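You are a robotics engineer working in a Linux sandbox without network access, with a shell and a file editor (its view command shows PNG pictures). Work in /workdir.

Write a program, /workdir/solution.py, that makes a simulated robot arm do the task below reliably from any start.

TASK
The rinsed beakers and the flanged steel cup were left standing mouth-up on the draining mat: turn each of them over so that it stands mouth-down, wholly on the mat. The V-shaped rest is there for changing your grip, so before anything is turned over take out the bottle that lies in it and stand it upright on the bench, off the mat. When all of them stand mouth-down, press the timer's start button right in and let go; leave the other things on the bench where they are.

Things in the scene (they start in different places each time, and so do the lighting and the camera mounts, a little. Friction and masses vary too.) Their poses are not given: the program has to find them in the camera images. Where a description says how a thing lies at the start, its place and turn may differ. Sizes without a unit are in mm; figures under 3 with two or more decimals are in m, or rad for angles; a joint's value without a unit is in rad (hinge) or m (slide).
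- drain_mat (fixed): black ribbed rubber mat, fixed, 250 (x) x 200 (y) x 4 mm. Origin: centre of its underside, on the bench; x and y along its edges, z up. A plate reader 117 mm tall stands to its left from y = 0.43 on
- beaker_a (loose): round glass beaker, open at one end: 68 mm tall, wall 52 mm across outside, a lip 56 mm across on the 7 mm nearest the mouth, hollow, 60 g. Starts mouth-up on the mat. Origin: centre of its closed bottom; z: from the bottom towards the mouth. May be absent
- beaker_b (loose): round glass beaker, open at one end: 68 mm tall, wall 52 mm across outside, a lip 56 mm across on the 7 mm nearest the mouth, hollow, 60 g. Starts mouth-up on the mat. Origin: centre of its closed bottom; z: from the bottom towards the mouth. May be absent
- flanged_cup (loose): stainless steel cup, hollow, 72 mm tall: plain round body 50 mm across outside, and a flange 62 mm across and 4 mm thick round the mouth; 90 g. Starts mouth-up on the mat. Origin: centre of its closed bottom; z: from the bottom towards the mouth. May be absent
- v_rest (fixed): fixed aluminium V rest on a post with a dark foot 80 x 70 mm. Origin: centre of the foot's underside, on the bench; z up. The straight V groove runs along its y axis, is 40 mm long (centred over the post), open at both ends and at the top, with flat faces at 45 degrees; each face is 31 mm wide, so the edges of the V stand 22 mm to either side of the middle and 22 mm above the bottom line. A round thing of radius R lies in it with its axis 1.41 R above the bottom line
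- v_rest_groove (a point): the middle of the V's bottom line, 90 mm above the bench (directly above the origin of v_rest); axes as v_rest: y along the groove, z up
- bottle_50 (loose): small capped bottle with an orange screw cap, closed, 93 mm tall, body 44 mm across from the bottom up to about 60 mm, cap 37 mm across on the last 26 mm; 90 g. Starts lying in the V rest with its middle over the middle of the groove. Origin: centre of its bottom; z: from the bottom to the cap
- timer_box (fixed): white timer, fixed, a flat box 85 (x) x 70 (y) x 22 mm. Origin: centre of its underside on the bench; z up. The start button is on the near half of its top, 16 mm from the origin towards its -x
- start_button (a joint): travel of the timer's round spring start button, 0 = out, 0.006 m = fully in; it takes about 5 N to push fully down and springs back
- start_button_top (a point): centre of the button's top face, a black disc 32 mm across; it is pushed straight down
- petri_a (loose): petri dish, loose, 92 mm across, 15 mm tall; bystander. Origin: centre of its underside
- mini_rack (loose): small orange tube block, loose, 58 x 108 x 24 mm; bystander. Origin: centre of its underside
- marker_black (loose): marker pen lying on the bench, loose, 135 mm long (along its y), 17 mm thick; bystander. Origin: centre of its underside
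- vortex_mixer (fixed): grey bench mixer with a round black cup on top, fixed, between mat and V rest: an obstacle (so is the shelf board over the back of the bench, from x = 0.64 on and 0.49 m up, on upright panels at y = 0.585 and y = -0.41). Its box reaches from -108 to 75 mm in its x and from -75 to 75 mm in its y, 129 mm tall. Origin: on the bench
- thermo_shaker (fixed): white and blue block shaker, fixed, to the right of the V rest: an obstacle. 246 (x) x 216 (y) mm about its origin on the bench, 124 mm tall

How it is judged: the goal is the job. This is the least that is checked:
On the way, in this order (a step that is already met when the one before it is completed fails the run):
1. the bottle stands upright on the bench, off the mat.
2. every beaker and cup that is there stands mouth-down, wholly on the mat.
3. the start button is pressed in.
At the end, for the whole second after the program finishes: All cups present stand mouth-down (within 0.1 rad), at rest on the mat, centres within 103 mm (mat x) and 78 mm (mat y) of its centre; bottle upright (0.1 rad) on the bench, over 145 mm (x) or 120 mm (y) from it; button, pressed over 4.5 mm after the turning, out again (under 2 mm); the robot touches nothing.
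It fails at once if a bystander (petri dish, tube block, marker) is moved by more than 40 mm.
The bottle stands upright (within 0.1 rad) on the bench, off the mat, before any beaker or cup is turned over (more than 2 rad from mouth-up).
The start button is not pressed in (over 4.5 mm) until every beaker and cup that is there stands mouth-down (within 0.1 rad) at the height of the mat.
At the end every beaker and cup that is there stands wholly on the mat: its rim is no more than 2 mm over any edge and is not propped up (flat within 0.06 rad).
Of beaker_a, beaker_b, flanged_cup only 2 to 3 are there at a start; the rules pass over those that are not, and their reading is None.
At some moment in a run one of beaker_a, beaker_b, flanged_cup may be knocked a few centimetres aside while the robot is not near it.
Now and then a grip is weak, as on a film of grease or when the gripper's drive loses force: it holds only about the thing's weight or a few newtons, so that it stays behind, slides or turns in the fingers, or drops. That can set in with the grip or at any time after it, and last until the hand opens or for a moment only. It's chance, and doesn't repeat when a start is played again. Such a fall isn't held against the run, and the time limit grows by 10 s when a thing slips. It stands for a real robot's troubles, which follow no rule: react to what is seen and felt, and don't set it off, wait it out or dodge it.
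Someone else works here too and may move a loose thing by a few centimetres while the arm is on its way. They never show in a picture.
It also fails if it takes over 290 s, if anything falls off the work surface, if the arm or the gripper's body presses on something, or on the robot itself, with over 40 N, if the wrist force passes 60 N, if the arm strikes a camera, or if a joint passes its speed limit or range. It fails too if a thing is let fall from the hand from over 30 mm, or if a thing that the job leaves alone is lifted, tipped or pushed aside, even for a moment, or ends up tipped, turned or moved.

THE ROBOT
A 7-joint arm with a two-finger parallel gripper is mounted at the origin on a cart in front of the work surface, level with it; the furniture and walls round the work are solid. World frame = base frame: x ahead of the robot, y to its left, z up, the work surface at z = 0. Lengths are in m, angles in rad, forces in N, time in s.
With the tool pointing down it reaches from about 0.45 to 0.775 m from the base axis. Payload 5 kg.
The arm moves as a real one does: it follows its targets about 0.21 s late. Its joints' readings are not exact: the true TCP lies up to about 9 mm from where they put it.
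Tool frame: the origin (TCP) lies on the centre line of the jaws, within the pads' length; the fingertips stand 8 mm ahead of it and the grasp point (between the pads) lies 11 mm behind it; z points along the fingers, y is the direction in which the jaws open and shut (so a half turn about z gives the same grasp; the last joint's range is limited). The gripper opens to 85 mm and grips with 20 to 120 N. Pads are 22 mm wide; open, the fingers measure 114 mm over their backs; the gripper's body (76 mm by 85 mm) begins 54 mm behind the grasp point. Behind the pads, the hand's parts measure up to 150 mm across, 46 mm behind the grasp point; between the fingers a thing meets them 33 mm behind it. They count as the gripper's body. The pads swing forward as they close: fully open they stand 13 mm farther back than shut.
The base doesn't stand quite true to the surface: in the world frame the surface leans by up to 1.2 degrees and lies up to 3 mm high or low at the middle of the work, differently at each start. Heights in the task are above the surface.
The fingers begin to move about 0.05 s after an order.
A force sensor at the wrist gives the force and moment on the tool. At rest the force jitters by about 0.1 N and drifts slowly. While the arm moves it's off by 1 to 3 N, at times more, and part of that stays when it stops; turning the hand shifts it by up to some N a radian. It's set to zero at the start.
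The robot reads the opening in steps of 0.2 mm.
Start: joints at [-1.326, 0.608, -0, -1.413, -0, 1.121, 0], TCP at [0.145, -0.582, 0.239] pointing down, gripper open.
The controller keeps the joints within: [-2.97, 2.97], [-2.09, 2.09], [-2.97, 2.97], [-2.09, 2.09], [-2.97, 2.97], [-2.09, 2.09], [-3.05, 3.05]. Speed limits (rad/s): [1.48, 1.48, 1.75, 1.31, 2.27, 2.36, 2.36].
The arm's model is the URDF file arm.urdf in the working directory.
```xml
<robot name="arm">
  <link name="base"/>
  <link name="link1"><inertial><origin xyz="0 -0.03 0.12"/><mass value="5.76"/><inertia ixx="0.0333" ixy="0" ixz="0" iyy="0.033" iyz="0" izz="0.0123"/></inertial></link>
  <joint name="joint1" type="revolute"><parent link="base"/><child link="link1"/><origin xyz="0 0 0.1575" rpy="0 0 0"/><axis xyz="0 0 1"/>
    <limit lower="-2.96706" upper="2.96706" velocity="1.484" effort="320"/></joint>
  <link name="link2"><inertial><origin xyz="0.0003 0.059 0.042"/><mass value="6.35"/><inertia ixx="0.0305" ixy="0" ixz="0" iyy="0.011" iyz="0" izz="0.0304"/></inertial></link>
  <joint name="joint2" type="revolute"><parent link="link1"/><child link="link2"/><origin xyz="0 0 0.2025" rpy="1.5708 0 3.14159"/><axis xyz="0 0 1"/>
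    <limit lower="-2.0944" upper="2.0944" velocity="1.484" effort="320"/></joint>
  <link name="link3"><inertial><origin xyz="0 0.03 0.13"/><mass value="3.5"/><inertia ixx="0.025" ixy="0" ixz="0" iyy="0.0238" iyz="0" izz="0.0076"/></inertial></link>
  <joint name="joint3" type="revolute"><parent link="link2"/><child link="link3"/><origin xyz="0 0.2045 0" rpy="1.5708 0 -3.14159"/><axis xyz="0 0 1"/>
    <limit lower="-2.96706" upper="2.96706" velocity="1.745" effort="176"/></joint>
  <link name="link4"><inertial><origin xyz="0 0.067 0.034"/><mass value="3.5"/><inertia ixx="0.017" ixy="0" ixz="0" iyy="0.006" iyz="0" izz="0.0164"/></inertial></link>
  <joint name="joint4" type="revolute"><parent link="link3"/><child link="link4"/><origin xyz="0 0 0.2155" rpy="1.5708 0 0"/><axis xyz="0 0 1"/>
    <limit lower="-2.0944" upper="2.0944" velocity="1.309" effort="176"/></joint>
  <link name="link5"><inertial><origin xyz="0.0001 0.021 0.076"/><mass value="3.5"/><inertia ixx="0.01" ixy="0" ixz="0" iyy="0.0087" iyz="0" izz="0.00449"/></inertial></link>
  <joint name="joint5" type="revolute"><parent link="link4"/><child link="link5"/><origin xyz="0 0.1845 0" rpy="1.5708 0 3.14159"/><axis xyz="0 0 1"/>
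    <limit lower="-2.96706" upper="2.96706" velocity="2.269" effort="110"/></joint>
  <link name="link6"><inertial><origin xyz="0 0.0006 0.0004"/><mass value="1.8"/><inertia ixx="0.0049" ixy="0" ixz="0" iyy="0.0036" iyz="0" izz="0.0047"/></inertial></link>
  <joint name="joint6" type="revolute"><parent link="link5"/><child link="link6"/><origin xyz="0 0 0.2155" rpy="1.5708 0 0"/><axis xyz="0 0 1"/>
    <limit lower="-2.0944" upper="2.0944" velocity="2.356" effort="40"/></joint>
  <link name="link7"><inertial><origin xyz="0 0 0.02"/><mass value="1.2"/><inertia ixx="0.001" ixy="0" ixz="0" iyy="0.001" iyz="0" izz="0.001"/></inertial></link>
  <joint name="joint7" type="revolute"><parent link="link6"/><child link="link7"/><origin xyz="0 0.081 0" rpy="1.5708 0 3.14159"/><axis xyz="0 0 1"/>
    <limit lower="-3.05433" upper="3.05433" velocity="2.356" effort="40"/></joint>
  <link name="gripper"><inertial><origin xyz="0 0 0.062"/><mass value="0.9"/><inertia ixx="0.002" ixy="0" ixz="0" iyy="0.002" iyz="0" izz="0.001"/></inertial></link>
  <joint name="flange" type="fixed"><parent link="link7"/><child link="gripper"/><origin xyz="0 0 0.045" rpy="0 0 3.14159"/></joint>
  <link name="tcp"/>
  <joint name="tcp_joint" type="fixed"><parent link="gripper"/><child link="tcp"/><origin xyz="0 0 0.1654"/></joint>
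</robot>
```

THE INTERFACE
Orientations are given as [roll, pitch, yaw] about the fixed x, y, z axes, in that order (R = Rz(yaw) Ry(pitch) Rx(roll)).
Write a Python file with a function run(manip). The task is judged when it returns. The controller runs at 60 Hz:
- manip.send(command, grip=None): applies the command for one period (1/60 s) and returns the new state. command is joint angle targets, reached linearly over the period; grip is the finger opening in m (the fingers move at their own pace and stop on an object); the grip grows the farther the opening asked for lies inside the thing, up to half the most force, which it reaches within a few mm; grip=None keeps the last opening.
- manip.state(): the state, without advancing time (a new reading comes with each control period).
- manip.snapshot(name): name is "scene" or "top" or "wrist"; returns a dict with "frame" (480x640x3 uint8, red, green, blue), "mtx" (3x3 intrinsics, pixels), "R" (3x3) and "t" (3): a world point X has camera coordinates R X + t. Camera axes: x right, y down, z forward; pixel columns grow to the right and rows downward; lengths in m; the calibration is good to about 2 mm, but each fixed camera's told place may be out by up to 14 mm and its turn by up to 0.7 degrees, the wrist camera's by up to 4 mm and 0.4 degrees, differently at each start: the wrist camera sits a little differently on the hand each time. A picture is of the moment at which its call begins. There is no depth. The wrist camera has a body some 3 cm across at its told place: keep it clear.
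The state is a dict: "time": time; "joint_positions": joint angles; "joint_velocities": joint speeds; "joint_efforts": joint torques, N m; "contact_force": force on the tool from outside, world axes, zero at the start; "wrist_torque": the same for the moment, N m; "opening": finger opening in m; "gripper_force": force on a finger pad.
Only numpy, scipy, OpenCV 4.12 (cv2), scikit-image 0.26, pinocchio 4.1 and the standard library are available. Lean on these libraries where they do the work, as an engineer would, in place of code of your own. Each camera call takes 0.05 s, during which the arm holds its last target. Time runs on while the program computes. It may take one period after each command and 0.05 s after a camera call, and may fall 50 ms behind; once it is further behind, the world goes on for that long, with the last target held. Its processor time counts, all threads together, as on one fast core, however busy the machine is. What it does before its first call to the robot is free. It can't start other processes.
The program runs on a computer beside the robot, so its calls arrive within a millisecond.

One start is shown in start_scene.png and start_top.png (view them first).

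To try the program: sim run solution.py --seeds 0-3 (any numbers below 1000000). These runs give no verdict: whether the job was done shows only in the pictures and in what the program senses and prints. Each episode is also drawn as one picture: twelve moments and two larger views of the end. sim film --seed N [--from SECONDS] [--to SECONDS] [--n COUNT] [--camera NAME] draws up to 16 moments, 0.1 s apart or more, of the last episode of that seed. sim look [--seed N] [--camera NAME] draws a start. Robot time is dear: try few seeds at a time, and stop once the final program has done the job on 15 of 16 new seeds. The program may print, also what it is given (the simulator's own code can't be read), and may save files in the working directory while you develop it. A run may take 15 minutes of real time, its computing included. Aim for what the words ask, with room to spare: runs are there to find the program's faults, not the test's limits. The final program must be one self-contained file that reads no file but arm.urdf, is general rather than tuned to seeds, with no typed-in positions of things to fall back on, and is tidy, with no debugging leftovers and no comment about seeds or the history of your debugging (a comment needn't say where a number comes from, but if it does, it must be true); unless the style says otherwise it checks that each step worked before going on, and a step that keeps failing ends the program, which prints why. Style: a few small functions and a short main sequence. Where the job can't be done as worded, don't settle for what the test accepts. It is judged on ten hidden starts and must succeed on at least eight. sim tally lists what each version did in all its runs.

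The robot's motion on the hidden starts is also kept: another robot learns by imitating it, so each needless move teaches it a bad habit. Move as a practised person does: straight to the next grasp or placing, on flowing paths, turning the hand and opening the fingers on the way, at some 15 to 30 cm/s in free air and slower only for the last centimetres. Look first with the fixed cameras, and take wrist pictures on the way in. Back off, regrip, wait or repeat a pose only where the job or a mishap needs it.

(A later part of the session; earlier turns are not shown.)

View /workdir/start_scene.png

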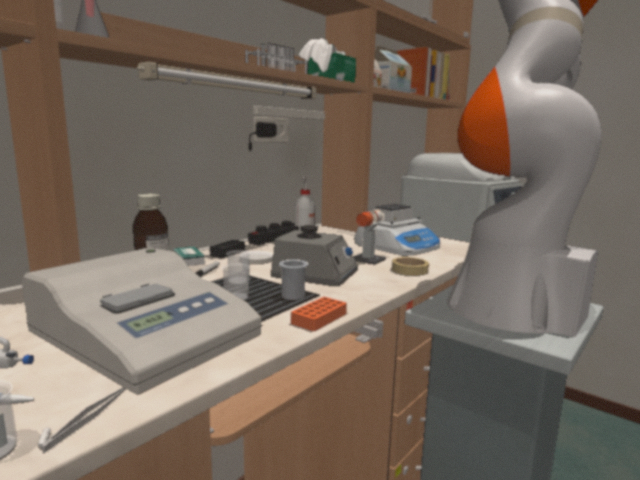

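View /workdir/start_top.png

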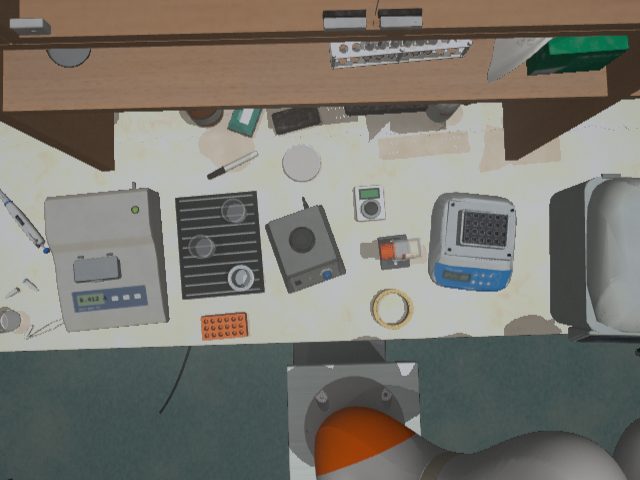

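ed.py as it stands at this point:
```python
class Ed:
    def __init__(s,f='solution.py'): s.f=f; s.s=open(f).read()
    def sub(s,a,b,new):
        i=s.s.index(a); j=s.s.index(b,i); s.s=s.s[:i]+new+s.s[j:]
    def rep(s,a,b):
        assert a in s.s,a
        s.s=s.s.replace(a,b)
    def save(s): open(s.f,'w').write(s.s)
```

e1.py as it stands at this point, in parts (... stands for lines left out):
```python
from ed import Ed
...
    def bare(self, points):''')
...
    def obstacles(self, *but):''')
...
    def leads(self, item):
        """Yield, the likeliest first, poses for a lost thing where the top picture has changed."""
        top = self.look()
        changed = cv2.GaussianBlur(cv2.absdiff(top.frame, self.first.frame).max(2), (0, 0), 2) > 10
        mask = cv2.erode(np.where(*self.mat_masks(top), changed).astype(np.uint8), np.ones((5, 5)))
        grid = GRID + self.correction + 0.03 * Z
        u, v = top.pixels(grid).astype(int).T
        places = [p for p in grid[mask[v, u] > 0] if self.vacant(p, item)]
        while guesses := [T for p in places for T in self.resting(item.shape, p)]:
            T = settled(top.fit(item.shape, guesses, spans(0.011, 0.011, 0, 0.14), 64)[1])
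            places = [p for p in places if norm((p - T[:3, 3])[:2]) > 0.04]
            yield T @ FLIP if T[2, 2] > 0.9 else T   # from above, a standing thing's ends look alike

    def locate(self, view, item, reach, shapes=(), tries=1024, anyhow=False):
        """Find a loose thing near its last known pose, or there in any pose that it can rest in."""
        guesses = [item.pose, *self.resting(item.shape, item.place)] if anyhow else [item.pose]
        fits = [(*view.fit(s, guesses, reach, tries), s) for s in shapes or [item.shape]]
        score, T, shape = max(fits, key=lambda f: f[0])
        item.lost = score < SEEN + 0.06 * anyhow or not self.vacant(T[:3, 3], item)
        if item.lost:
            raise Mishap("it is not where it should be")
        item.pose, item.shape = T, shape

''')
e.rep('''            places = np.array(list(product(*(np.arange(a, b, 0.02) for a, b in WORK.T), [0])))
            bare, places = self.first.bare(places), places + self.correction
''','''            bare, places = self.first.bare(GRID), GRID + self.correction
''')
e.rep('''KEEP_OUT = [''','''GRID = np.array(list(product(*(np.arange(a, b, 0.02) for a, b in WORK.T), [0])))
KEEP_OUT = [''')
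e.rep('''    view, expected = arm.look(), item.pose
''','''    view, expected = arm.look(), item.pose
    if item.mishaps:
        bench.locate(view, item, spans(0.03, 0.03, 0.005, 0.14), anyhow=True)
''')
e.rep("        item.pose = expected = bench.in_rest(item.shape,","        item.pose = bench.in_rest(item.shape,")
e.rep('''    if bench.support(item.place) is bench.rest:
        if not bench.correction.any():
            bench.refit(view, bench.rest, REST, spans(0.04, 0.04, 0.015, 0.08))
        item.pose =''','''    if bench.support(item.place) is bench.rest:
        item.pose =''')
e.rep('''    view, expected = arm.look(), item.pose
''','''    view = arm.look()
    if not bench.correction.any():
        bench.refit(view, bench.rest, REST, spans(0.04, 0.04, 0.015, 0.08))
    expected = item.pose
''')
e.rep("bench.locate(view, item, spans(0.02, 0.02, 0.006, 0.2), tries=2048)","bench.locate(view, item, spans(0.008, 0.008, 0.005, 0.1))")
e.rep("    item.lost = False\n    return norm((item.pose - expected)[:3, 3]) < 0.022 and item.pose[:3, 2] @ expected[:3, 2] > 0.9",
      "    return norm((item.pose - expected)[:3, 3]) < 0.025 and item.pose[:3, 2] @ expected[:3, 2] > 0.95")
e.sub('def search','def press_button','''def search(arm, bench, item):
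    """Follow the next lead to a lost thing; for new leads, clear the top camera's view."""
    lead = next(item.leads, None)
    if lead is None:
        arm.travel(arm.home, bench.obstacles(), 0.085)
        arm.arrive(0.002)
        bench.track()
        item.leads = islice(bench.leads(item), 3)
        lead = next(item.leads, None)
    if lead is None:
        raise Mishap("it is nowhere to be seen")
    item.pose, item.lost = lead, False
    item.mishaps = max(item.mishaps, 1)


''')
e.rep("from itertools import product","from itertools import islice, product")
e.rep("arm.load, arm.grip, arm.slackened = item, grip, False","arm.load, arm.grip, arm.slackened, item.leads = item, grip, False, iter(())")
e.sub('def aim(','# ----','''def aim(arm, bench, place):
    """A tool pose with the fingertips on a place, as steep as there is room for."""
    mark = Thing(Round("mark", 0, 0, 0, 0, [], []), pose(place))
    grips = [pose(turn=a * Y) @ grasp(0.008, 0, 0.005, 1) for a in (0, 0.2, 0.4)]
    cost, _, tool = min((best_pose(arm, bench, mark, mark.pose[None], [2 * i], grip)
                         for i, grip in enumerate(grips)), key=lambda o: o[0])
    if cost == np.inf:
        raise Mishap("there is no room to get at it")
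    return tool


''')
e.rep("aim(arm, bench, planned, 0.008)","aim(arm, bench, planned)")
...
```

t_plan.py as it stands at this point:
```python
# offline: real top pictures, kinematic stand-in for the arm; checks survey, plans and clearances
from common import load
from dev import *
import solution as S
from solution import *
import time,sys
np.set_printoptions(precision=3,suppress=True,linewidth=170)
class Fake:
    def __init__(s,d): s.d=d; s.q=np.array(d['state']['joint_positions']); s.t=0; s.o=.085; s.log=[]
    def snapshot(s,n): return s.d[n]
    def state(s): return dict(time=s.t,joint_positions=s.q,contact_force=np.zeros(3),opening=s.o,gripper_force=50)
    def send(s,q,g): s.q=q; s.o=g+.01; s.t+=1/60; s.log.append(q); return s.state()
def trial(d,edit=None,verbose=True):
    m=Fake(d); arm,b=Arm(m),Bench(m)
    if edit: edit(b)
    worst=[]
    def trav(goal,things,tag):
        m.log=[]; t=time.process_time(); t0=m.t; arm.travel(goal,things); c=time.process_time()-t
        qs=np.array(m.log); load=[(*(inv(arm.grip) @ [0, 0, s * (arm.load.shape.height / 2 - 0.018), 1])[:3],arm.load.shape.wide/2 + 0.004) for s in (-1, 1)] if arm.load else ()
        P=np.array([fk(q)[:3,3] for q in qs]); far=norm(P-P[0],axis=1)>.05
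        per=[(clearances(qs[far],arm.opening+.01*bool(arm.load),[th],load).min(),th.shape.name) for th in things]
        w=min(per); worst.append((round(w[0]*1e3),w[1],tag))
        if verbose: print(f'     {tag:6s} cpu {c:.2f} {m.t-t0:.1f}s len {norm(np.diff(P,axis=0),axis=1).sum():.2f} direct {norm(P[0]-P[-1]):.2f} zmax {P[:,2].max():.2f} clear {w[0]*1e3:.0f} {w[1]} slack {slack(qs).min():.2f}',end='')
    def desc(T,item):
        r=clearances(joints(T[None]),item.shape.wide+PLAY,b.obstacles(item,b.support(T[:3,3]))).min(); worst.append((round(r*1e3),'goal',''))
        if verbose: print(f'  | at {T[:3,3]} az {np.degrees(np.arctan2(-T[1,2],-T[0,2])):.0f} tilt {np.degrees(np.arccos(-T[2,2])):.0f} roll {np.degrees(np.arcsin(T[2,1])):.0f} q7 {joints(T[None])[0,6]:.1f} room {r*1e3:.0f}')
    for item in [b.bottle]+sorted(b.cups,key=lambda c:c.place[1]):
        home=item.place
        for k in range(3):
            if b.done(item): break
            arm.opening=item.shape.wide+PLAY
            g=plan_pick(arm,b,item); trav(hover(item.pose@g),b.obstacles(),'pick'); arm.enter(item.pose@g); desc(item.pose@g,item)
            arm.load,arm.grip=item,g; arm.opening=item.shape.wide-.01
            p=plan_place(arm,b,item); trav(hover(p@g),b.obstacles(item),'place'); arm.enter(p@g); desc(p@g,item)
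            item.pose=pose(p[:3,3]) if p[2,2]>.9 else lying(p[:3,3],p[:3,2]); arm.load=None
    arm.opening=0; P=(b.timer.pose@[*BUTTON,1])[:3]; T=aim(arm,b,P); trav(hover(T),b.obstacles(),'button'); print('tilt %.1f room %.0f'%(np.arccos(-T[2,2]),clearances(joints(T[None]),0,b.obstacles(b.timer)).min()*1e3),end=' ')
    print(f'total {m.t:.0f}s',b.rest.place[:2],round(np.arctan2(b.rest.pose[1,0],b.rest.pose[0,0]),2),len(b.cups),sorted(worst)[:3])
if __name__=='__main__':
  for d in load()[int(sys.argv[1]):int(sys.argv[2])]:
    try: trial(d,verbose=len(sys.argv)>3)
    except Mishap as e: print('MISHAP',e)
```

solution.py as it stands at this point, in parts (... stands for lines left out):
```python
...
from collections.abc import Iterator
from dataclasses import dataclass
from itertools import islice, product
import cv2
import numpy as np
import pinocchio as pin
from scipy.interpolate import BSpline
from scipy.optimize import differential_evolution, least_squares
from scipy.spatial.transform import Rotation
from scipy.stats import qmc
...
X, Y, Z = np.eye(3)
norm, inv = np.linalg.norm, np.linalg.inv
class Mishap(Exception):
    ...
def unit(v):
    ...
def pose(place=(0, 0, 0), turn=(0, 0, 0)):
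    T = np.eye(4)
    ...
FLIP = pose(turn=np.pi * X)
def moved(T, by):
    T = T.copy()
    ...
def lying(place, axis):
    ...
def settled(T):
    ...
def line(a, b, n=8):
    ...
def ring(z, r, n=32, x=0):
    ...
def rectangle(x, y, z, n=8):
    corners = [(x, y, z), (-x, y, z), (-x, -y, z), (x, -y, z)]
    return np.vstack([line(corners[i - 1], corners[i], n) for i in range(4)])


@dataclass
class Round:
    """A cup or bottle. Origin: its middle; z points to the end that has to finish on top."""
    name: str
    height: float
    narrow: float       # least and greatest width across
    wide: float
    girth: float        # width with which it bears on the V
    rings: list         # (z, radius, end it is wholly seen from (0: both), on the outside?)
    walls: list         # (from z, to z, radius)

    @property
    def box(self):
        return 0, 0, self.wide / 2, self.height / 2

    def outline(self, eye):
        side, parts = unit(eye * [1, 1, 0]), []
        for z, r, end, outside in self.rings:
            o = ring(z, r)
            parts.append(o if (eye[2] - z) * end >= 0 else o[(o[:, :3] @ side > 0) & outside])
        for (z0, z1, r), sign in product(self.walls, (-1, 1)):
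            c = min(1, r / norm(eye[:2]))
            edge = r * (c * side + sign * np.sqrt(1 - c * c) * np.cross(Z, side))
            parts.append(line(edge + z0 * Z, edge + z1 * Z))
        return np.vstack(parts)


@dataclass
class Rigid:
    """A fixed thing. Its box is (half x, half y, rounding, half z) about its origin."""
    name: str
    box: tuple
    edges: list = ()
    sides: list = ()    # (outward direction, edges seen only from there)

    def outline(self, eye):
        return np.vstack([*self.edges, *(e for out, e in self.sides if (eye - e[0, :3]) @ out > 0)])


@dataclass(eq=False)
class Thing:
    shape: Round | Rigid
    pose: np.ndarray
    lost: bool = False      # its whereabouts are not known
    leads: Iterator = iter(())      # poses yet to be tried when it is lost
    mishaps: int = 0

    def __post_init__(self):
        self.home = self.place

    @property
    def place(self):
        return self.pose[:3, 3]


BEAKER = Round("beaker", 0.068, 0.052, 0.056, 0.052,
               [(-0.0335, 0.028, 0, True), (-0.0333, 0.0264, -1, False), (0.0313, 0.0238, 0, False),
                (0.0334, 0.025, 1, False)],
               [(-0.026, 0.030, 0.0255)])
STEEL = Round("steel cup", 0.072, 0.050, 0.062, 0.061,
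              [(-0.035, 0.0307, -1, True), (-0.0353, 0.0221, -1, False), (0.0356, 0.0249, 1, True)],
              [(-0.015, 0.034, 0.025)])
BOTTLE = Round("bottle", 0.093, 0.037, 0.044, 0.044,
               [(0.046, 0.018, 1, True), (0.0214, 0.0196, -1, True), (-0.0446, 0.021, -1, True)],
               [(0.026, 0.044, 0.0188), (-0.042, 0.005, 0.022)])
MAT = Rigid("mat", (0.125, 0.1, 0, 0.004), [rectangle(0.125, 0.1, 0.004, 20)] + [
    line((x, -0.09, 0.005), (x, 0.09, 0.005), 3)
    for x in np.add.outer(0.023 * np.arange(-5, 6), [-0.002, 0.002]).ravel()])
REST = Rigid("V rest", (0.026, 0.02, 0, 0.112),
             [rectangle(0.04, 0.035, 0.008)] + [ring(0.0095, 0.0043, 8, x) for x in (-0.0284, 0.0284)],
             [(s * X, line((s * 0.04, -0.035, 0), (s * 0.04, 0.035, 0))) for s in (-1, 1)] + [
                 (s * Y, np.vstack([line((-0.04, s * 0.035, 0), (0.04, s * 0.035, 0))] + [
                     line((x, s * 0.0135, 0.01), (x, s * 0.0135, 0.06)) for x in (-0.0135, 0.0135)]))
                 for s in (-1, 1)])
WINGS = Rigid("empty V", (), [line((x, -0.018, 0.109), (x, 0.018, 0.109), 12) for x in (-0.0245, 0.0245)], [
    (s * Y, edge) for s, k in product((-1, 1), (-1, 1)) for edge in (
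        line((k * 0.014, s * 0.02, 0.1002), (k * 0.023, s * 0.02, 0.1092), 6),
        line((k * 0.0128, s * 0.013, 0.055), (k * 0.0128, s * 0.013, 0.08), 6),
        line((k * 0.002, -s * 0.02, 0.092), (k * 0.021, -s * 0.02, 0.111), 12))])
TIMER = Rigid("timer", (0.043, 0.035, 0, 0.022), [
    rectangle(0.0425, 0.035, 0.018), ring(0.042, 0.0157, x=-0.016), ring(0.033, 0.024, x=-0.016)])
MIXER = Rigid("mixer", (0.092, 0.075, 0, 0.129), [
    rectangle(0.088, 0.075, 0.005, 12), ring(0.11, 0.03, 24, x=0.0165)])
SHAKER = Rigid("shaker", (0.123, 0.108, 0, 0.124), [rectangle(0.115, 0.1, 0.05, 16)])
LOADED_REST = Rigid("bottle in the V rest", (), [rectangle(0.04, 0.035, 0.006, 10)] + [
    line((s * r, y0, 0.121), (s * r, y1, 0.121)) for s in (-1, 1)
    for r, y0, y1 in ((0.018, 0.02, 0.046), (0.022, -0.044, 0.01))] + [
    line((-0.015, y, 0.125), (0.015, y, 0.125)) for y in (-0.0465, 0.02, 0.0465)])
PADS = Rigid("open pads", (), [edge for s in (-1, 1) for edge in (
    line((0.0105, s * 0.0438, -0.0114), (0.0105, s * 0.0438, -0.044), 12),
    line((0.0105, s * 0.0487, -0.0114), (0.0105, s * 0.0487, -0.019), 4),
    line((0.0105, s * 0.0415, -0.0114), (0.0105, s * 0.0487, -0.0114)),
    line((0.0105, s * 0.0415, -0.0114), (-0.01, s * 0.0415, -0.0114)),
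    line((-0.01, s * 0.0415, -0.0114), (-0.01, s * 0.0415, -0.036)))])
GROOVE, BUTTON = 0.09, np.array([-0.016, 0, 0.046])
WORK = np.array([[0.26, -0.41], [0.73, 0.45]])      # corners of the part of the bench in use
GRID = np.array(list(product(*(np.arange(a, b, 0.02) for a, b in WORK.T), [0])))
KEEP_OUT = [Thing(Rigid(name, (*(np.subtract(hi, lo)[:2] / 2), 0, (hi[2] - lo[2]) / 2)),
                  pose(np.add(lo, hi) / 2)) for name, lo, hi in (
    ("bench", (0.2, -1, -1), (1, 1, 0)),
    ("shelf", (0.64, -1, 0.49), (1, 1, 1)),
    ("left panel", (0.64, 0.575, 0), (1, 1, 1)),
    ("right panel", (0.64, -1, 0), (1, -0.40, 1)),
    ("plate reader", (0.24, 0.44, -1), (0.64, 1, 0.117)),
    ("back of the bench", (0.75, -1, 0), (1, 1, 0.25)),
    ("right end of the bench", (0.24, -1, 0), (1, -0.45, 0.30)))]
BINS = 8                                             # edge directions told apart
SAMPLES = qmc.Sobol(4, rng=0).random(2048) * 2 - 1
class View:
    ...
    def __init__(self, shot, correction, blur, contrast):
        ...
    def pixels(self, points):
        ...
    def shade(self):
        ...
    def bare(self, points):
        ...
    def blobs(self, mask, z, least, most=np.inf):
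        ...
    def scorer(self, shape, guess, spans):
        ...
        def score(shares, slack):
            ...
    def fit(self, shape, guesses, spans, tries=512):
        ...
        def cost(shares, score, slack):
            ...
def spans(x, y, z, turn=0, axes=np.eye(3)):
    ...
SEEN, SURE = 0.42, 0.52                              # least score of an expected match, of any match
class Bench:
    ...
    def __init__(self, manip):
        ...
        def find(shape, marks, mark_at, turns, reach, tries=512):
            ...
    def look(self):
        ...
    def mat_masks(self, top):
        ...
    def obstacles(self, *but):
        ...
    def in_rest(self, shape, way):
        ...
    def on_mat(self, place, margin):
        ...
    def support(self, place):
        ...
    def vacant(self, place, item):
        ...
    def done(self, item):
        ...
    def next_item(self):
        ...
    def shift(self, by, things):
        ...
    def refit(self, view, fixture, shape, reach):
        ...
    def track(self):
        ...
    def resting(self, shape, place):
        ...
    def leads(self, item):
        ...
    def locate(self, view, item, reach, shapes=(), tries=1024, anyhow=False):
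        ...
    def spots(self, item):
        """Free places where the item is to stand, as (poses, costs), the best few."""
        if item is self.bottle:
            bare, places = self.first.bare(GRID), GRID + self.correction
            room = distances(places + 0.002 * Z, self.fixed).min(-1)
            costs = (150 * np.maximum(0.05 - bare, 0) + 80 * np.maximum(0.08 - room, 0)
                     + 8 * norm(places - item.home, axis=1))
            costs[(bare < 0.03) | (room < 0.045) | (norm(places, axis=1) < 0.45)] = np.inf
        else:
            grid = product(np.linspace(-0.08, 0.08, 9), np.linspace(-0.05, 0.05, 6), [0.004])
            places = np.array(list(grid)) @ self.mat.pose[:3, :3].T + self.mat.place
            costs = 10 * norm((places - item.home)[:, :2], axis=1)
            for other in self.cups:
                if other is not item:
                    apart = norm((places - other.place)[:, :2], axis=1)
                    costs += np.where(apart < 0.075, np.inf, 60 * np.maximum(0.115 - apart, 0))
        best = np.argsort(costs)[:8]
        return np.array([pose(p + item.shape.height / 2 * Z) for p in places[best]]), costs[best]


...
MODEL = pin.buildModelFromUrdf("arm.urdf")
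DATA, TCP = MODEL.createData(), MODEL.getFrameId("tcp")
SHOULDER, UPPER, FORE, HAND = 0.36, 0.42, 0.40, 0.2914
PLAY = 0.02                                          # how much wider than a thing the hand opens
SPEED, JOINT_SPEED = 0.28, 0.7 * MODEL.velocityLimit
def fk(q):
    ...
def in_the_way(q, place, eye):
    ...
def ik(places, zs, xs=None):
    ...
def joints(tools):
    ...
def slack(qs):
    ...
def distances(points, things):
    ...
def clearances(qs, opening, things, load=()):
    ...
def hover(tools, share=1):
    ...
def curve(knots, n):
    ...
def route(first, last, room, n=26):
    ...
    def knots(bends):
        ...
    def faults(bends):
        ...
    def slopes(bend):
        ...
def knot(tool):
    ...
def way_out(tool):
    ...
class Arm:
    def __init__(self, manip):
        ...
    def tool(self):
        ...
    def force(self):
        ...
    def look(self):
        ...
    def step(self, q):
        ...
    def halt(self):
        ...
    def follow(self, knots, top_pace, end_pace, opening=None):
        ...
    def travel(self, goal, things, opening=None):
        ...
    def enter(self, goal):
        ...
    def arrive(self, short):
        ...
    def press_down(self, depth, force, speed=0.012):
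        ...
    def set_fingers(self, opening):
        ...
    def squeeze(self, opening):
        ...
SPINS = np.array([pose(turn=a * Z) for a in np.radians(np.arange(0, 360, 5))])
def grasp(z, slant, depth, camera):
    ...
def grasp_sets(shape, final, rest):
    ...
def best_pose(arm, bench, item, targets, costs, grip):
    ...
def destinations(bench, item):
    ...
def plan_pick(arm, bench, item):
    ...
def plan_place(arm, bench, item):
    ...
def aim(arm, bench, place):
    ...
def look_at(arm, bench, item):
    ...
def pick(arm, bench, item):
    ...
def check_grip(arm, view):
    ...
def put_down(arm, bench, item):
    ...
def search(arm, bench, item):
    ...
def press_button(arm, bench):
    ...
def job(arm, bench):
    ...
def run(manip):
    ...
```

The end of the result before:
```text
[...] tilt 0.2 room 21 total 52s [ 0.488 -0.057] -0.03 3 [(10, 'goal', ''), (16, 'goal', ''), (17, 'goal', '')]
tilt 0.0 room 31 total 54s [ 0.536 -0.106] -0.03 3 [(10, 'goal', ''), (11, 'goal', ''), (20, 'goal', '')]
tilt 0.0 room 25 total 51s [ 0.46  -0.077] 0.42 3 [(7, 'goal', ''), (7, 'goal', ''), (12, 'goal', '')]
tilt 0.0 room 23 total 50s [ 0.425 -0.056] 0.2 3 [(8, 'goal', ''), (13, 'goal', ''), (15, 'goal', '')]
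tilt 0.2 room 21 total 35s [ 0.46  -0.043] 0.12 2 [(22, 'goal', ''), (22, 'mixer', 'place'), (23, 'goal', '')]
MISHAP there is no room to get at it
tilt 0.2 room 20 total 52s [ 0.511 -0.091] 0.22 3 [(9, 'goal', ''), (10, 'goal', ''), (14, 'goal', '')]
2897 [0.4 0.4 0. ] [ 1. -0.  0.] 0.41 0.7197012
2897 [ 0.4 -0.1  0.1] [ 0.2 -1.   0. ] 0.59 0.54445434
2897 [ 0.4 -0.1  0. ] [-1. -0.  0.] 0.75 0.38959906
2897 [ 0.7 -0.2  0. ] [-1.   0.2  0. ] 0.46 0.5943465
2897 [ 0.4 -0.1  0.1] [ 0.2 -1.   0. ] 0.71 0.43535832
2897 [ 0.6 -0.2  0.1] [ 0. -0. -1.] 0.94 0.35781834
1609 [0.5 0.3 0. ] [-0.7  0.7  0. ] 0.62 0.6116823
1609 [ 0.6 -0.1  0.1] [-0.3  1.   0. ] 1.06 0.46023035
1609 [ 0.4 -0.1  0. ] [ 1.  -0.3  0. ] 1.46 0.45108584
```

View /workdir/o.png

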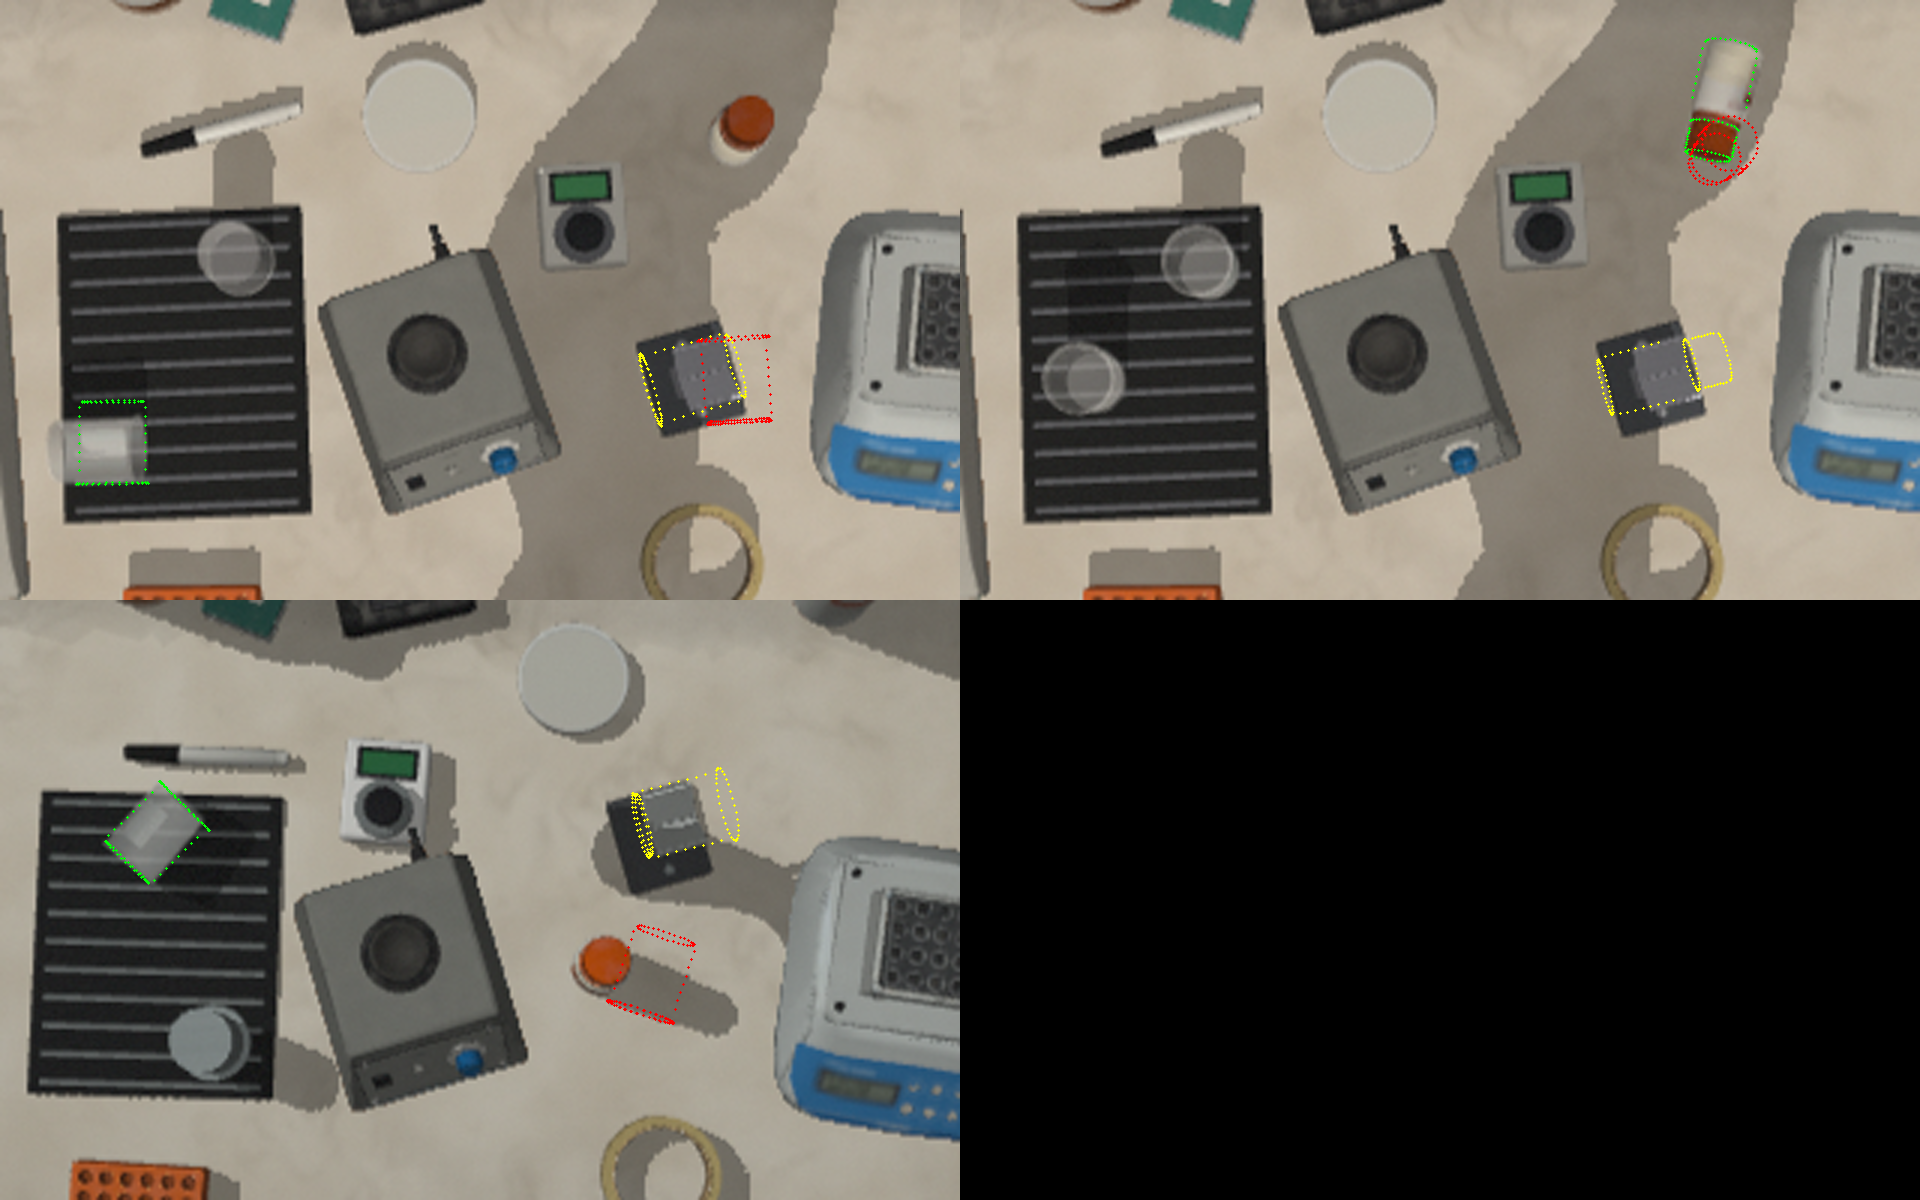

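```bash
cd /workdir && cat > t_btn.py <<'EOF'
from t_plan import *
for k,d in enumerate(load()):
    m=Fake(d); arm,b=Arm(m),Bench(m); P=(b.timer.pose@[*BUTTON,1])[:3]; o=[]
    for a in(0,.2,.4,.6):
        tools=pose(P)@SPINS@pose(turn=a*Y)@grasp(.008,0,.005,1); qs=np.stack([joints(tools),joints(hover(tools,1.15))],1); ok=slack(qs).min(1)>.05
        th=b.obstacles(b.timer,b.bottle); per=np.array([clearances(qs.reshape(-1,7),0.02,[t]).reshape(72,2,-1) for t in th]); room=np.where(ok,per.min((0,2,3)),-1); i=room.argmax(); w=np.unravel_index(per[:,i].argmin(),per[:,i].shape)
        o.append(f'{room[i]*1e3:.0f} {th[w[0]].shape.name} {w[1]}/{w[2]}')
    print(k,P[:2],b.rest.place[:2],o)
EOF
OMP_NUM_THREADS=1 python t_btn.py; OMP_NUM_THREADS=1 python t_plan.py 18 19 v | head -3
```

```text
0 [ 0.58  -0.108] [ 0.47  -0.109] ['-17 shelf 1/11', '33 shaker 0/7', '21 shelf 1/11', '32 V rest 0/7']
1 [ 0.545 -0.05 ] [ 0.444 -0.05 ] ['13 shelf 1/11', '30 V rest 0/8', '20 V rest 0/7', '27 mixer 0/9']
2 [0.58  0.014] [ 0.546 -0.104] ['-17 shelf 1/11', '14 mixer 0/3', '25 mixer 0/3', '13 V rest 0/7']
3 [ 0.559 -0.051] [ 0.438 -0.06 ] ['1 shelf 1/11', '41 mixer 0/3', '27 shelf 1/11', '34 V rest 0/3']
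4 [0.56  0.006] [ 0.469 -0.092] ['-0 shelf 1/11', '30 mixer 0/3', '35 V rest 0/8', '20 V rest 0/8']
5 [0.559 0.011] [ 0.532 -0.108] ['1 shelf 1/11', '22 mixer 0/3', '24 V rest 0/8', '12 V rest 0/8']
6 [ 0.571 -0.014] [ 0.485 -0.12 ] ['-9 shelf 1/11', '30 mixer 0/3', '37 V rest 0/8', '25 V rest 0/3']
7 [0.567 0.009] [ 0.507 -0.104] ['-7 shelf 1/11', '19 shelf 1/11', '34 V rest 0/8', '18 V rest 0/3']
8 [ 0.543 -0.028] [ 0.479 -0.119] ['16 shelf 1/11', '37 V rest 0/8', '21 V rest 0/8', '4 V rest 0/3']
9 [0.577 0.033] [ 0.484 -0.056] ['-15 shelf 1/11', '9 mixer 0/3', '26 mixer 0/0', '16 shelf 1/11']
10 [ 0.547 -0.017] [ 0.419 -0.061] ['11 shelf 1/11', '43 shelf 1/11', '37 V rest 0/3', '35 V rest 0/3']
11 [ 0.535 -0.015] [ 0.538 -0.121] ['23 shelf 1/11', '35 V rest 0/8', '18 V rest 0/8', '2 V rest 0/7']
12 [ 0.554 -0.011] [ 0.424 -0.071] ['6 shelf 1/11', '42 mixer 0/3', '44 V rest 0/3', '34 V rest 0/3']
13 [ 0.583 -0.115] [ 0.488 -0.057] ['-19 shelf 1/11', '30 shelf 1/11', '21 V rest 0/7', '14 shelf 1/13']
14 [0.54  0.002] [ 0.536 -0.106] ['18 shelf 1/11', '38 mixer 0/3', '21 V rest 0/8', '3 V rest 0/7']
15 [ 0.544 -0.003] [ 0.46  -0.077] ['15 shelf 1/11', '36 mixer 0/3', '21 V rest 0/8', '13 V rest 0/3']
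16 [ 0.542 -0.029] [ 0.425 -0.056] ['16 shelf 1/11', '33 V rest 0/3', '25 V rest 0/8', '33 shelf 1/11']
17 [0.557 0.004] [ 0.46  -0.043] ['2 shelf 1/11', '30 mixer 0/3', '19 V rest 0/8', '17 V rest 0/3']
18 [0.574 0.137] [ 0.497 -0.034] ['-12 shelf 1/11', '-3 mixer 0/3', '-4 mixer 0/7', '16 shelf 1/11']
19 [0.581 0.018] [ 0.511 -0.091] ['-18 shelf 1/11', '20 mixer 0/3', '26 V rest 0/8', '17 V rest 0/3']
     pick   cpu 0.09 3.2s len 0.75 direct 0.69 zmax 0.32 clear 26 right end of the bench slack 0.09  | at [ 0.483 -0.005  0.117] az 115 tilt 35 roll 0 q7 -0.8 room 22
     place  cpu 0.04 2.9s len 0.34 direct 0.15 zmax 0.25 clear 25 V rest slack 0.07  | at [ 0.643 -0.113  0.078] az 130 tilt 55 roll 0 q7 2.7 room 23
     pick   cpu 0.03 2.5s len 0.51 direct 0.44 zmax 0.18 clear 37 bottle slack 0.19  | at [0.537 0.264 0.039] az 95 tilt 45 roll 0 q7 2.5 room 12
```

```bash
cd /workdir && cat > e1.py <<'EOF'
from ed import Ed
e=Ed()
e.sub("    grips = [pose(turn=a * Y) @ grasp(0.008","    if cost == np.inf:","""    options = [best_pose(arm, bench, mark, mark.pose[None], [10 * lean],
                         pose(0.011 * lean * Z, lean * Y) @ grasp(0.008, 0, 0.005, 1))
               for lean in np.arange(0, 0.65, 0.1)]
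    cost, _, tool = min(options, key=lambda o: o[0])
""")
e.rep("np.array([-0.016, 0, 0.046])","np.array([-0.016, 0, 0.045])")
e.rep('''    item.pose, item.lost = lead, False
    item.mishaps = max(item.mishaps, 1)
''','''    item.pose, item.mishaps = lead, max(item.mishaps, 1)
    arm.travel(hover(aim(arm, bench, np.r_[item.place[:2], 0.13])), bench.obstacles())
    bench.locate(arm.look(), item, spans(0.03, 0.03, 0.005, 0.14), anyhow=True)
''')
e.rep("            yield T @ FLIP if T[2, 2] > 0.9 else T   # from above, a standing thing's ends look alike","            yield T")
e.rep('"""Follow the next lead to a lost thing; for new leads, clear the top camera\'s view."""','"""Look closely at the next lead to a lost thing; for new leads, clear the top camera\'s view."""')
e.save()
EOF
python e1.py; cat > t_btn.py <<'EOF'
from t_plan import *
B=[]
for d in load():
    m=Fake(d); B.append((Arm(m),Bench(m)))
res=[]; rng=np.random.default_rng(0)
for k,(arm,b) in enumerate(B):
    own=b.timer.pose; b.bottle.pose=b.spots(b.bottle)[0][0]; o=[]
    for j in [k]+list(rng.choice(20,7,replace=False)):
        b.timer.pose=own if j==k else B[j][1].timer.pose
        corners=rectangle(.043,.035,.01)[:,:3]@b.timer.pose[:3,:3].T+b.timer.place
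        if distances(corners,[b.mixer,b.shaker]).min()<.008 or distances(corners,[b.rest]).min()<.025: continue
        try:
            t=time.process_time(); T=aim(arm,b,(b.timer.pose@[*BUTTON,1])[:3]); t=time.process_time()-t
            o.append('%.1f/%.0f'%(np.arccos(-T[2,2]),clearances(joints(np.array([T,hover(T)])),0,b.obstacles(b.timer)).min()*1e3))
        except Mishap: o.append('FAIL')
    b.timer.pose=own; print(k,round(t,2),*o)
arm,b=B[0]; bad=[]
for p in GRID[::3]:
    try: aim(arm,b,p+.13*Z)
    except Mishap: bad.append(p[:2])
print(len(bad),len(GRID[::3]),np.array(bad).T)
EOF
OMP_NUM_THREADS=1 python t_btn.py; cat grab.py common.py
```

```text
0 0.03 0.1/22 0.1/22 0.1/17 0.0/22 0.1/12 0.0/24
1 0.04 0.1/37 0.1/11 0.0/26 0.2/24 0.1/34 0.1/28 0.1/22 0.0/24
2 0.04 0.1/16 0.0/21 0.1/23 0.1/14
3 0.02 0.1/33 0.1/13 0.1/14 0.1/22 0.1/23 0.2/26 0.0/23
4 0.04 0.1/24 0.1/24 0.1/20 0.0/24 0.1/24 0.2/22 0.1/25
5 0.03 0.1/12 0.1/17 0.3/18 0.0/22 0.1/21 0.0/27
6 0.03 0.1/23 0.1/24 0.1/13 0.0/18 0.1/23 0.2/23 0.1/13
7 0.03 0.1/15 0.1/26 0.0/25 0.0/21
8 0.02 0.0/22 0.0/27 0.1/12 0.1/23 0.1/22 0.1/24 0.1/23 0.2/23
9 0.04 FAIL 0.1/17 0.2/23 0.1/15
10 0.03 0.1/23 0.2/20 0.1/24 0.1/23 0.2/26 0.1/25 0.1/40 0.0/24
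11 0.03 0.0/26 0.1/7 0.0/22 0.1/24 0.1/21 0.1/21 0.1/22
12 0.04 0.1/23 0.0/24 0.1/20 0.0/21 0.1/28 0.1/6 0.2/23 0.1/23
13 0.03 0.2/21 0.1/17 0.6/11
14 0.03 0.0/24 0.1/17 0.0/24 0.1/21
15 0.03 0.0/21 0.1/8 0.1/22 0.3/11 0.1/26 0.1/23 0.1/18 0.0/24
16 0.04 0.0/23 0.1/37 0.0/22 0.1/24 0.1/5 0.2/27 0.0/26 0.1/18
17 0.03 0.1/23 0.1/23 0.1/27 0.1/23 0.1/22 0.2/23 0.1/22
18 0.03 0.1/4 0.3/2 0.4/0
19 0.04 0.1/19 0.1/26 0.1/24 0.1/25 0.1/19
5 344 [[ 0.26  0.26  0.66  0.68  0.72]
 [-0.05  0.01 -0.39 -0.41 -0.39]]
import numpy as np, pickle, os, glob
def run(manip):
    d={n:manip.snapshot(n) for n in ("scene","top","wrist")}
    d['state']=manip.state()
    k=len(glob.glob('/workdir/data/s*.pkl'))
    import time
    h=abs(hash(d['top']['t'].tobytes()))%100000
    pickle.dump(d,open(f'/workdir/data/s_{time.time():.3f}.pkl','wb'))
    np.set_printoptions(precision=4,suppress=True)
    for n in ("scene","top","wrist"):
        print(n,d[n]['mtx'].ravel(),-d[n]['R'].T@d[n]['t'],d[n]['R'].ravel())
    print(d['state'])
import pickle,glob,cv2,numpy as np, pinocchio as pin
np.set_printoptions(precision=4,suppress=True,linewidth=150)
def load(): return [pickle.load(open(f,'rb')) for f in sorted(glob.glob('data/s_*.pkl'))]
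def ortho(s,z=0,x=(0.25,0.9),y=(-0.5,0.55),res=0.001):
    xs=np.arange(x[1],x[0],-res); ys=np.arange(y[1],y[0],-res)
    X,Y=np.meshgrid(xs,ys,indexing='ij')
    P=np.stack([X,Y,np.full_like(X,z)],-1)@s['R'].T+s['t']
    uv=P@s['mtx'].T; uv=(uv[...,:2]/uv[...,2:]).astype(np.float32)
    return cv2.remap(s['frame'],uv[...,0],uv[...,1],cv2.INTER_CUBIC)
M=pin.buildModelFromUrdf('arm.urdf'); D=M.createData(); TCP=M.getFrameId('tcp')
def fk(q):
    pin.framesForwardKinematics(M,D,np.array(q,float)); return D.oMf[TCP].homogeneous.copy()
```

```bash
cd /workdir && cat > e1.py <<'EOF'
from ed import Ed
e=Ed()
e.rep("            room = distances(places + 0.002 * Z, self.fixed).min(-1)\n",
      "            room = np.minimum(distances(places + 0.002 * Z, self.fixed).min(-1),\n                              norm(places - self.timer.place, axis=1) - 0.08)\n")
e.save()
t=Ed('grab.py'); t.s=t.s[:t.s.index("    np.set_print")]; t.save()
t=Ed('t_plan.py'); t.rep("len(b.cups),sorted","len(b.cups),b.bottle.place[:2],b.timer.place[:2],sorted"); t.save()
EOF
python e1.py; sim run grab.py --seeds 200-229 | tail -1; OMP_NUM_THREADS=1 python t_plan.py 0 50 | cut -c1-160
```

```text
30 run
tilt 0.2 room 31 total 39s [ 0.47  -0.109] 0.28 2 [0.64 0.17] [ 0.595 -0.112] [(11, 'goal', ''), (13, 'goal', ''), (19, 'goal', '')]
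tilt 0.0 room 43 total 36s [ 0.444 -0.05 ] -0.06 2 [ 0.64 -0.19] [ 0.561 -0.055] [(17, 'goal', ''), (17, 'shelf', 'button'), (23, 'goal', '')]
tilt 0.1 room 16 total 38s [ 0.546 -0.104] 0.24 2 [ 0.46 -0.05] [0.596 0.014] [(15, 'right panel', 'place'), (16, 'goal', ''), (18, 'shelf', 'button')]
tilt 0.1 room 39 total 48s [ 0.438 -0.06 ] -0.01 3 [0.66 0.21] [ 0.575 -0.05 ] [(7, 'goal', ''), (12, 'goal', ''), (13, 'goal', '')]
tilt 0.1 room 24 total 53s [ 0.469 -0.092] -0.04 3 [ 0.68 -0.33] [0.576 0.006] [(7, 'goal', ''), (14, 'goal', ''), (16, 'goal', '')]
tilt 0.1 room 12 total 53s [ 0.532 -0.108] 0.28 3 [ 0.64 -0.17] [0.575 0.012] [(6, 'goal', ''), (7, 'goal', ''), (9, 'goal', '')]
tilt 0.1 room 23 total 51s [ 0.485 -0.12 ] -0.41 3 [0.68 0.19] [ 0.587 -0.015] [(13, 'shelf', 'pick'), (13, 'shelf', 'pick'), (14, 'goal', '')]
tilt 0.2 room 19 total 52s [ 0.507 -0.104] -0.51 3 [ 0.66 -0.33] [0.583 0.01 ] [(10, 'goal', ''), (10, 'shelf', 'pick'), (14, 'shelf', 'pick')]
tilt 0.0 room 30 total 39s [ 0.479 -0.119] -0.36 2 [ 0.64 -0.19] [ 0.558 -0.033] [(19, 'shelf', 'button'), (21, 'goal', ''), (21, 'goal', '')]
tilt 0.3 room 20 total 54s [ 0.484 -0.056] 0.48 3 [0.68 0.37] [0.593 0.033] [(8, 'goal', ''), (13, 'goal', ''), (14, 'goal', '')]
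tilt 0.1 room 24 total 48s [ 0.419 -0.061] 0.18 3 [ 0.66 -0.15] [ 0.563 -0.021] [(8, 'goal', ''), (14, 'goal', ''), (14, 'goal', '')]
tilt 0.0 room 34 total 39s [ 0.538 -0.121] -0.15 2 [ 0.66 -0.15] [ 0.551 -0.015] [(8, 'goal', ''), (15, 'goal', ''), (18, 'goal', '')]
tilt 0.1 room 35 total 39s [ 0.424 -0.071] 0.38 2 [ 0.52 -0.13] [ 0.57 -0.01] [(17, 'goal', ''), (19, 'goal', ''), (20, 'goal', '')]
tilt 0.2 room 21 total 52s [ 0.488 -0.057] -0.03 3 [0.68 0.03] [ 0.598 -0.12 ] [(10, 'goal', ''), (16, 'goal', ''), (17, 'goal', '')]
tilt 0.0 room 31 total 53s [ 0.536 -0.106] -0.03 3 [ 0.68 -0.11] [0.556 0.001] [(10, 'goal', ''), (11, 'goal', ''), (20, 'goal', '')]
tilt 0.0 room 25 total 51s [ 0.46  -0.077] 0.42 3 [ 0.62 -0.15] [ 0.56  -0.002] [(7, 'goal', ''), (7, 'goal', ''), (12, 'goal', '')]
tilt 0.0 room 25 total 50s [ 0.425 -0.056] 0.2 3 [0.66 0.09] [ 0.558 -0.029] [(8, 'goal', ''), (13, 'goal', ''), (15, 'goal', '')]
tilt 0.1 room 27 total 36s [ 0.46  -0.043] 0.12 2 [ 0.64 -0.33] [0.573 0.004] [(16, 'goal', ''), (22, 'goal', ''), (22, 'shaker', 'pick')]
tilt 0.1 room 4 total 52s [ 0.497 -0.034] 0.44 3 [ 0.64 -0.11] [0.589 0.142] [(7, 'goal', ''), (12, 'goal', ''), (14, 'goal', '')]
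tilt 0.2 room 20 total 52s [ 0.511 -0.091] 0.22 3 [ 0.66 -0.13] [0.597 0.019] [(9, 'goal', ''), (10, 'goal', ''), (14, 'goal', '')]
tilt 0.0 room 30 total 54s [ 0.555 -0.115] -0.04 3 [ 0.68 -0.23] [0.55  0.005] [(8, 'goal', ''), (8, 'goal', ''), (19, 'goal', '')]
tilt 0.1 room 23 total 50s [ 0.473 -0.045] 0.32 3 [ 0.7  -0.21] [ 0.586 -0.   ] [(3, 'goal', ''), (6, 'goal', ''), (13, 'goal', '')]
tilt 0.1 room 22 total 37s [ 0.449 -0.062] 0.32 2 [ 0.64 -0.21] [ 0.577 -0.004] [(22, 'beaker', 'button'), (22, 'goal', ''), (23, 'mixer', 'place')]
tilt 0.0 room 30 total 52s [ 0.474 -0.093] -0.29 3 [ 0.62 -0.15] [ 0.558 -0.004] [(2, 'goal', ''), (6, 'back of the bench', 'place'), (10, 'back of the bench', 
tilt 0.1 room 23 total 54s [ 0.531 -0.103] 0.06 3 [ 0.7  -0.27] [0.59  0.005] [(8, 'goal', ''), (9, 'goal', ''), (14, 'goal', '')]
tilt 0.2 room 37 total 39s [ 0.455 -0.06 ] 0.2 2 [ 0.7  -0.17] [ 0.595 -0.049] [(18, 'goal', ''), (20, 'goal', ''), (21, 'goal', '')]
tilt 0.1 room 44 total 38s [ 0.433 -0.074] -0.09 2 [ 0.68 -0.25] [ 0.579 -0.101] [(9, 'back of the bench', 'place'), (9, 'goal', ''), (13, 'goal', '')]
tilt 0.0 room 35 total 37s [ 0.411 -0.06 ] -0.01 2 [ 0.66 -0.17] [ 0.557 -0.048] [(11, 'goal', ''), (20, 'goal', ''), (20, 'shelf', 'button')]
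tilt 0.1 room 15 total 50s [ 0.493 -0.115] -0.29 3 [ 0.68 -0.31] [0.59 0.  ] [(5, 'goal', ''), (14, 'goal', ''), (16, 'plate reader', 'place')]
tilt 0.0 room 25 total 51s [ 0.522 -0.137] 0.0 3 [ 0.62 -0.09] [ 0.479 -0.031] [(10, 'goal', ''), (18, 'back of the bench', 'place'), (19, 'goal', '')]
tilt 0.1 room 50 total 50s [ 0.434 -0.108] -0.15 3 [0.64 0.13] [ 0.577 -0.079] [(14, 'goal', ''), (16, 'goal', ''), (18, 'goal', '')]
tilt 0.1 room 45 total 48s [ 0.438 -0.077] -0.28 3 [ 0.64 -0.21] [ 0.567 -0.062] [(6, 'goal', ''), (10, 'goal', ''), (14, 'goal', '')]
tilt 0.1 room 18 total 38s [ 0.513 -0.105] -0.08 2 [ 0.66 -0.17] [ 0.571 -0.   ] [(11, 'goal', ''), (12, 'goal', ''), (20, 'beaker', 'place')]
tilt 0.0 room 25 total 52s [ 0.482 -0.13 ] -0.23 3 [0.66 0.11] [ 0.511 -0.01 ] [(6, 'goal', ''), (16, 'back of the bench', 'place'), (18, 'back of the bench', '
tilt 0.0 room 40 total 50s [ 0.428 -0.102] 0.18 3 [ 0.64 -0.21] [ 0.558 -0.07 ] [(6, 'goal', ''), (9, 'goal', ''), (13, 'goal', '')]
tilt 0.1 room 24 total 51s [ 0.444 -0.045] 0.18 3 [ 0.62 -0.15] [ 0.574 -0.002] [(10, 'goal', ''), (14, 'goal', ''), (14, 'goal', '')]
tilt 0.0 room 35 total 53s [ 0.546 -0.138] -0.29 3 [ 0.66 -0.35] [ 0.505 -0.023] [(4, 'goal', ''), (8, 'goal', ''), (10, 'shelf', 'pick')]
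tilt 0.1 room 38 total 36s [ 0.469 -0.048] 0.0 2 [ 0.66 -0.31] [ 0.587 -0.064] [(15, 'goal', ''), (21, 'goal', ''), (22, 'goal', '')]
tilt 0.1 room 20 total 40s [ 0.508 -0.113] -0.29 2 [ 0.7  -0.11] [0.572 0.001] [(10, 'goal', ''), (17, 'shelf', 'pick'), (19, 'goal', '')]
tilt 0.1 room 25 total 36s [ 0.46  -0.072] 0.33 2 [0.66 0.21] [ 0.574 -0.045] [(22, 'goal', ''), (24, 'goal', ''), (24, 'steel cup', 'button')]
tilt 0.1 room 24 total 51s [ 0.551 -0.108] 0.05 3 [ 0.44 -0.11] [0.587 0.001] [(10, 'goal', ''), (13, 'goal', ''), (14, 'goal', '')]
tilt 0.1 room 39 total 37s [ 0.44  -0.103] -0.26 2 [ 0.64 -0.33] [ 0.569 -0.08 ] [(16, 'goal', ''), (18, 'shaker', 'place'), (19, 'mixer', 'pick')]
tilt 0.1 room 25 total 50s [ 0.498 -0.11 ] 0.04 3 [ 0.62 -0.15] [ 0.584 -0.003] [(6, 'goal', ''), (11, 'goal', ''), (12, 'goal', '')]
tilt 0.1 room 20 total 36s [ 0.471 -0.098] -0.37 2 [ 0.64 -0.13] [0.569 0.016] [(21, 'mixer', 'place'), (23, 'goal', ''), (23, 'goal', '')]
tilt 0.6 room 9 total 38s [ 0.534 -0.117] -0.02 2 [ 0.48 -0.01] [0.575 0.108] [(14, 'goal', ''), (15, 'shelf', 'button'), (16, 'goal', '')]
tilt 0.0 room 26 total 52s [ 0.471 -0.116] 0.09 3 [ 0.64 -0.15] [0.551 0.   ] [(12, 'goal', ''), (14, 'goal', ''), (18, 'back of the bench', 'place')]
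tilt 0.1 room 22 total 38s [ 0.523 -0.13 ] -0.33 2 [ 0.7  -0.15] [ 0.586 -0.034] [(8, 'goal', ''), (17, 'shelf', 'pick'), (19, 'shelf', 'pick')]
tilt 0.1 room 25 total 49s [ 0.42  -0.067] 0.22 3 [0.64 0.05] [ 0.569 -0.139] [(8, 'goal', ''), (13, 'goal', ''), (15, 'goal', '')]
tilt 0.1 room 29 total 51s [ 0.471 -0.061] -0.01 3 [0.66 0.29] [ 0.582 -0.106] [(-1, 'back of the bench', 'place'), (4, 'goal', ''), (5, 'goal', '')]
tilt 0.2 room 20 total 38s [ 0.468 -0.091] -0.27 2 [ 0.64 -0.11] [0.574 0.038] [(9, 'goal', ''), (13, 'goal', ''), (15, 'goal', '')]
```

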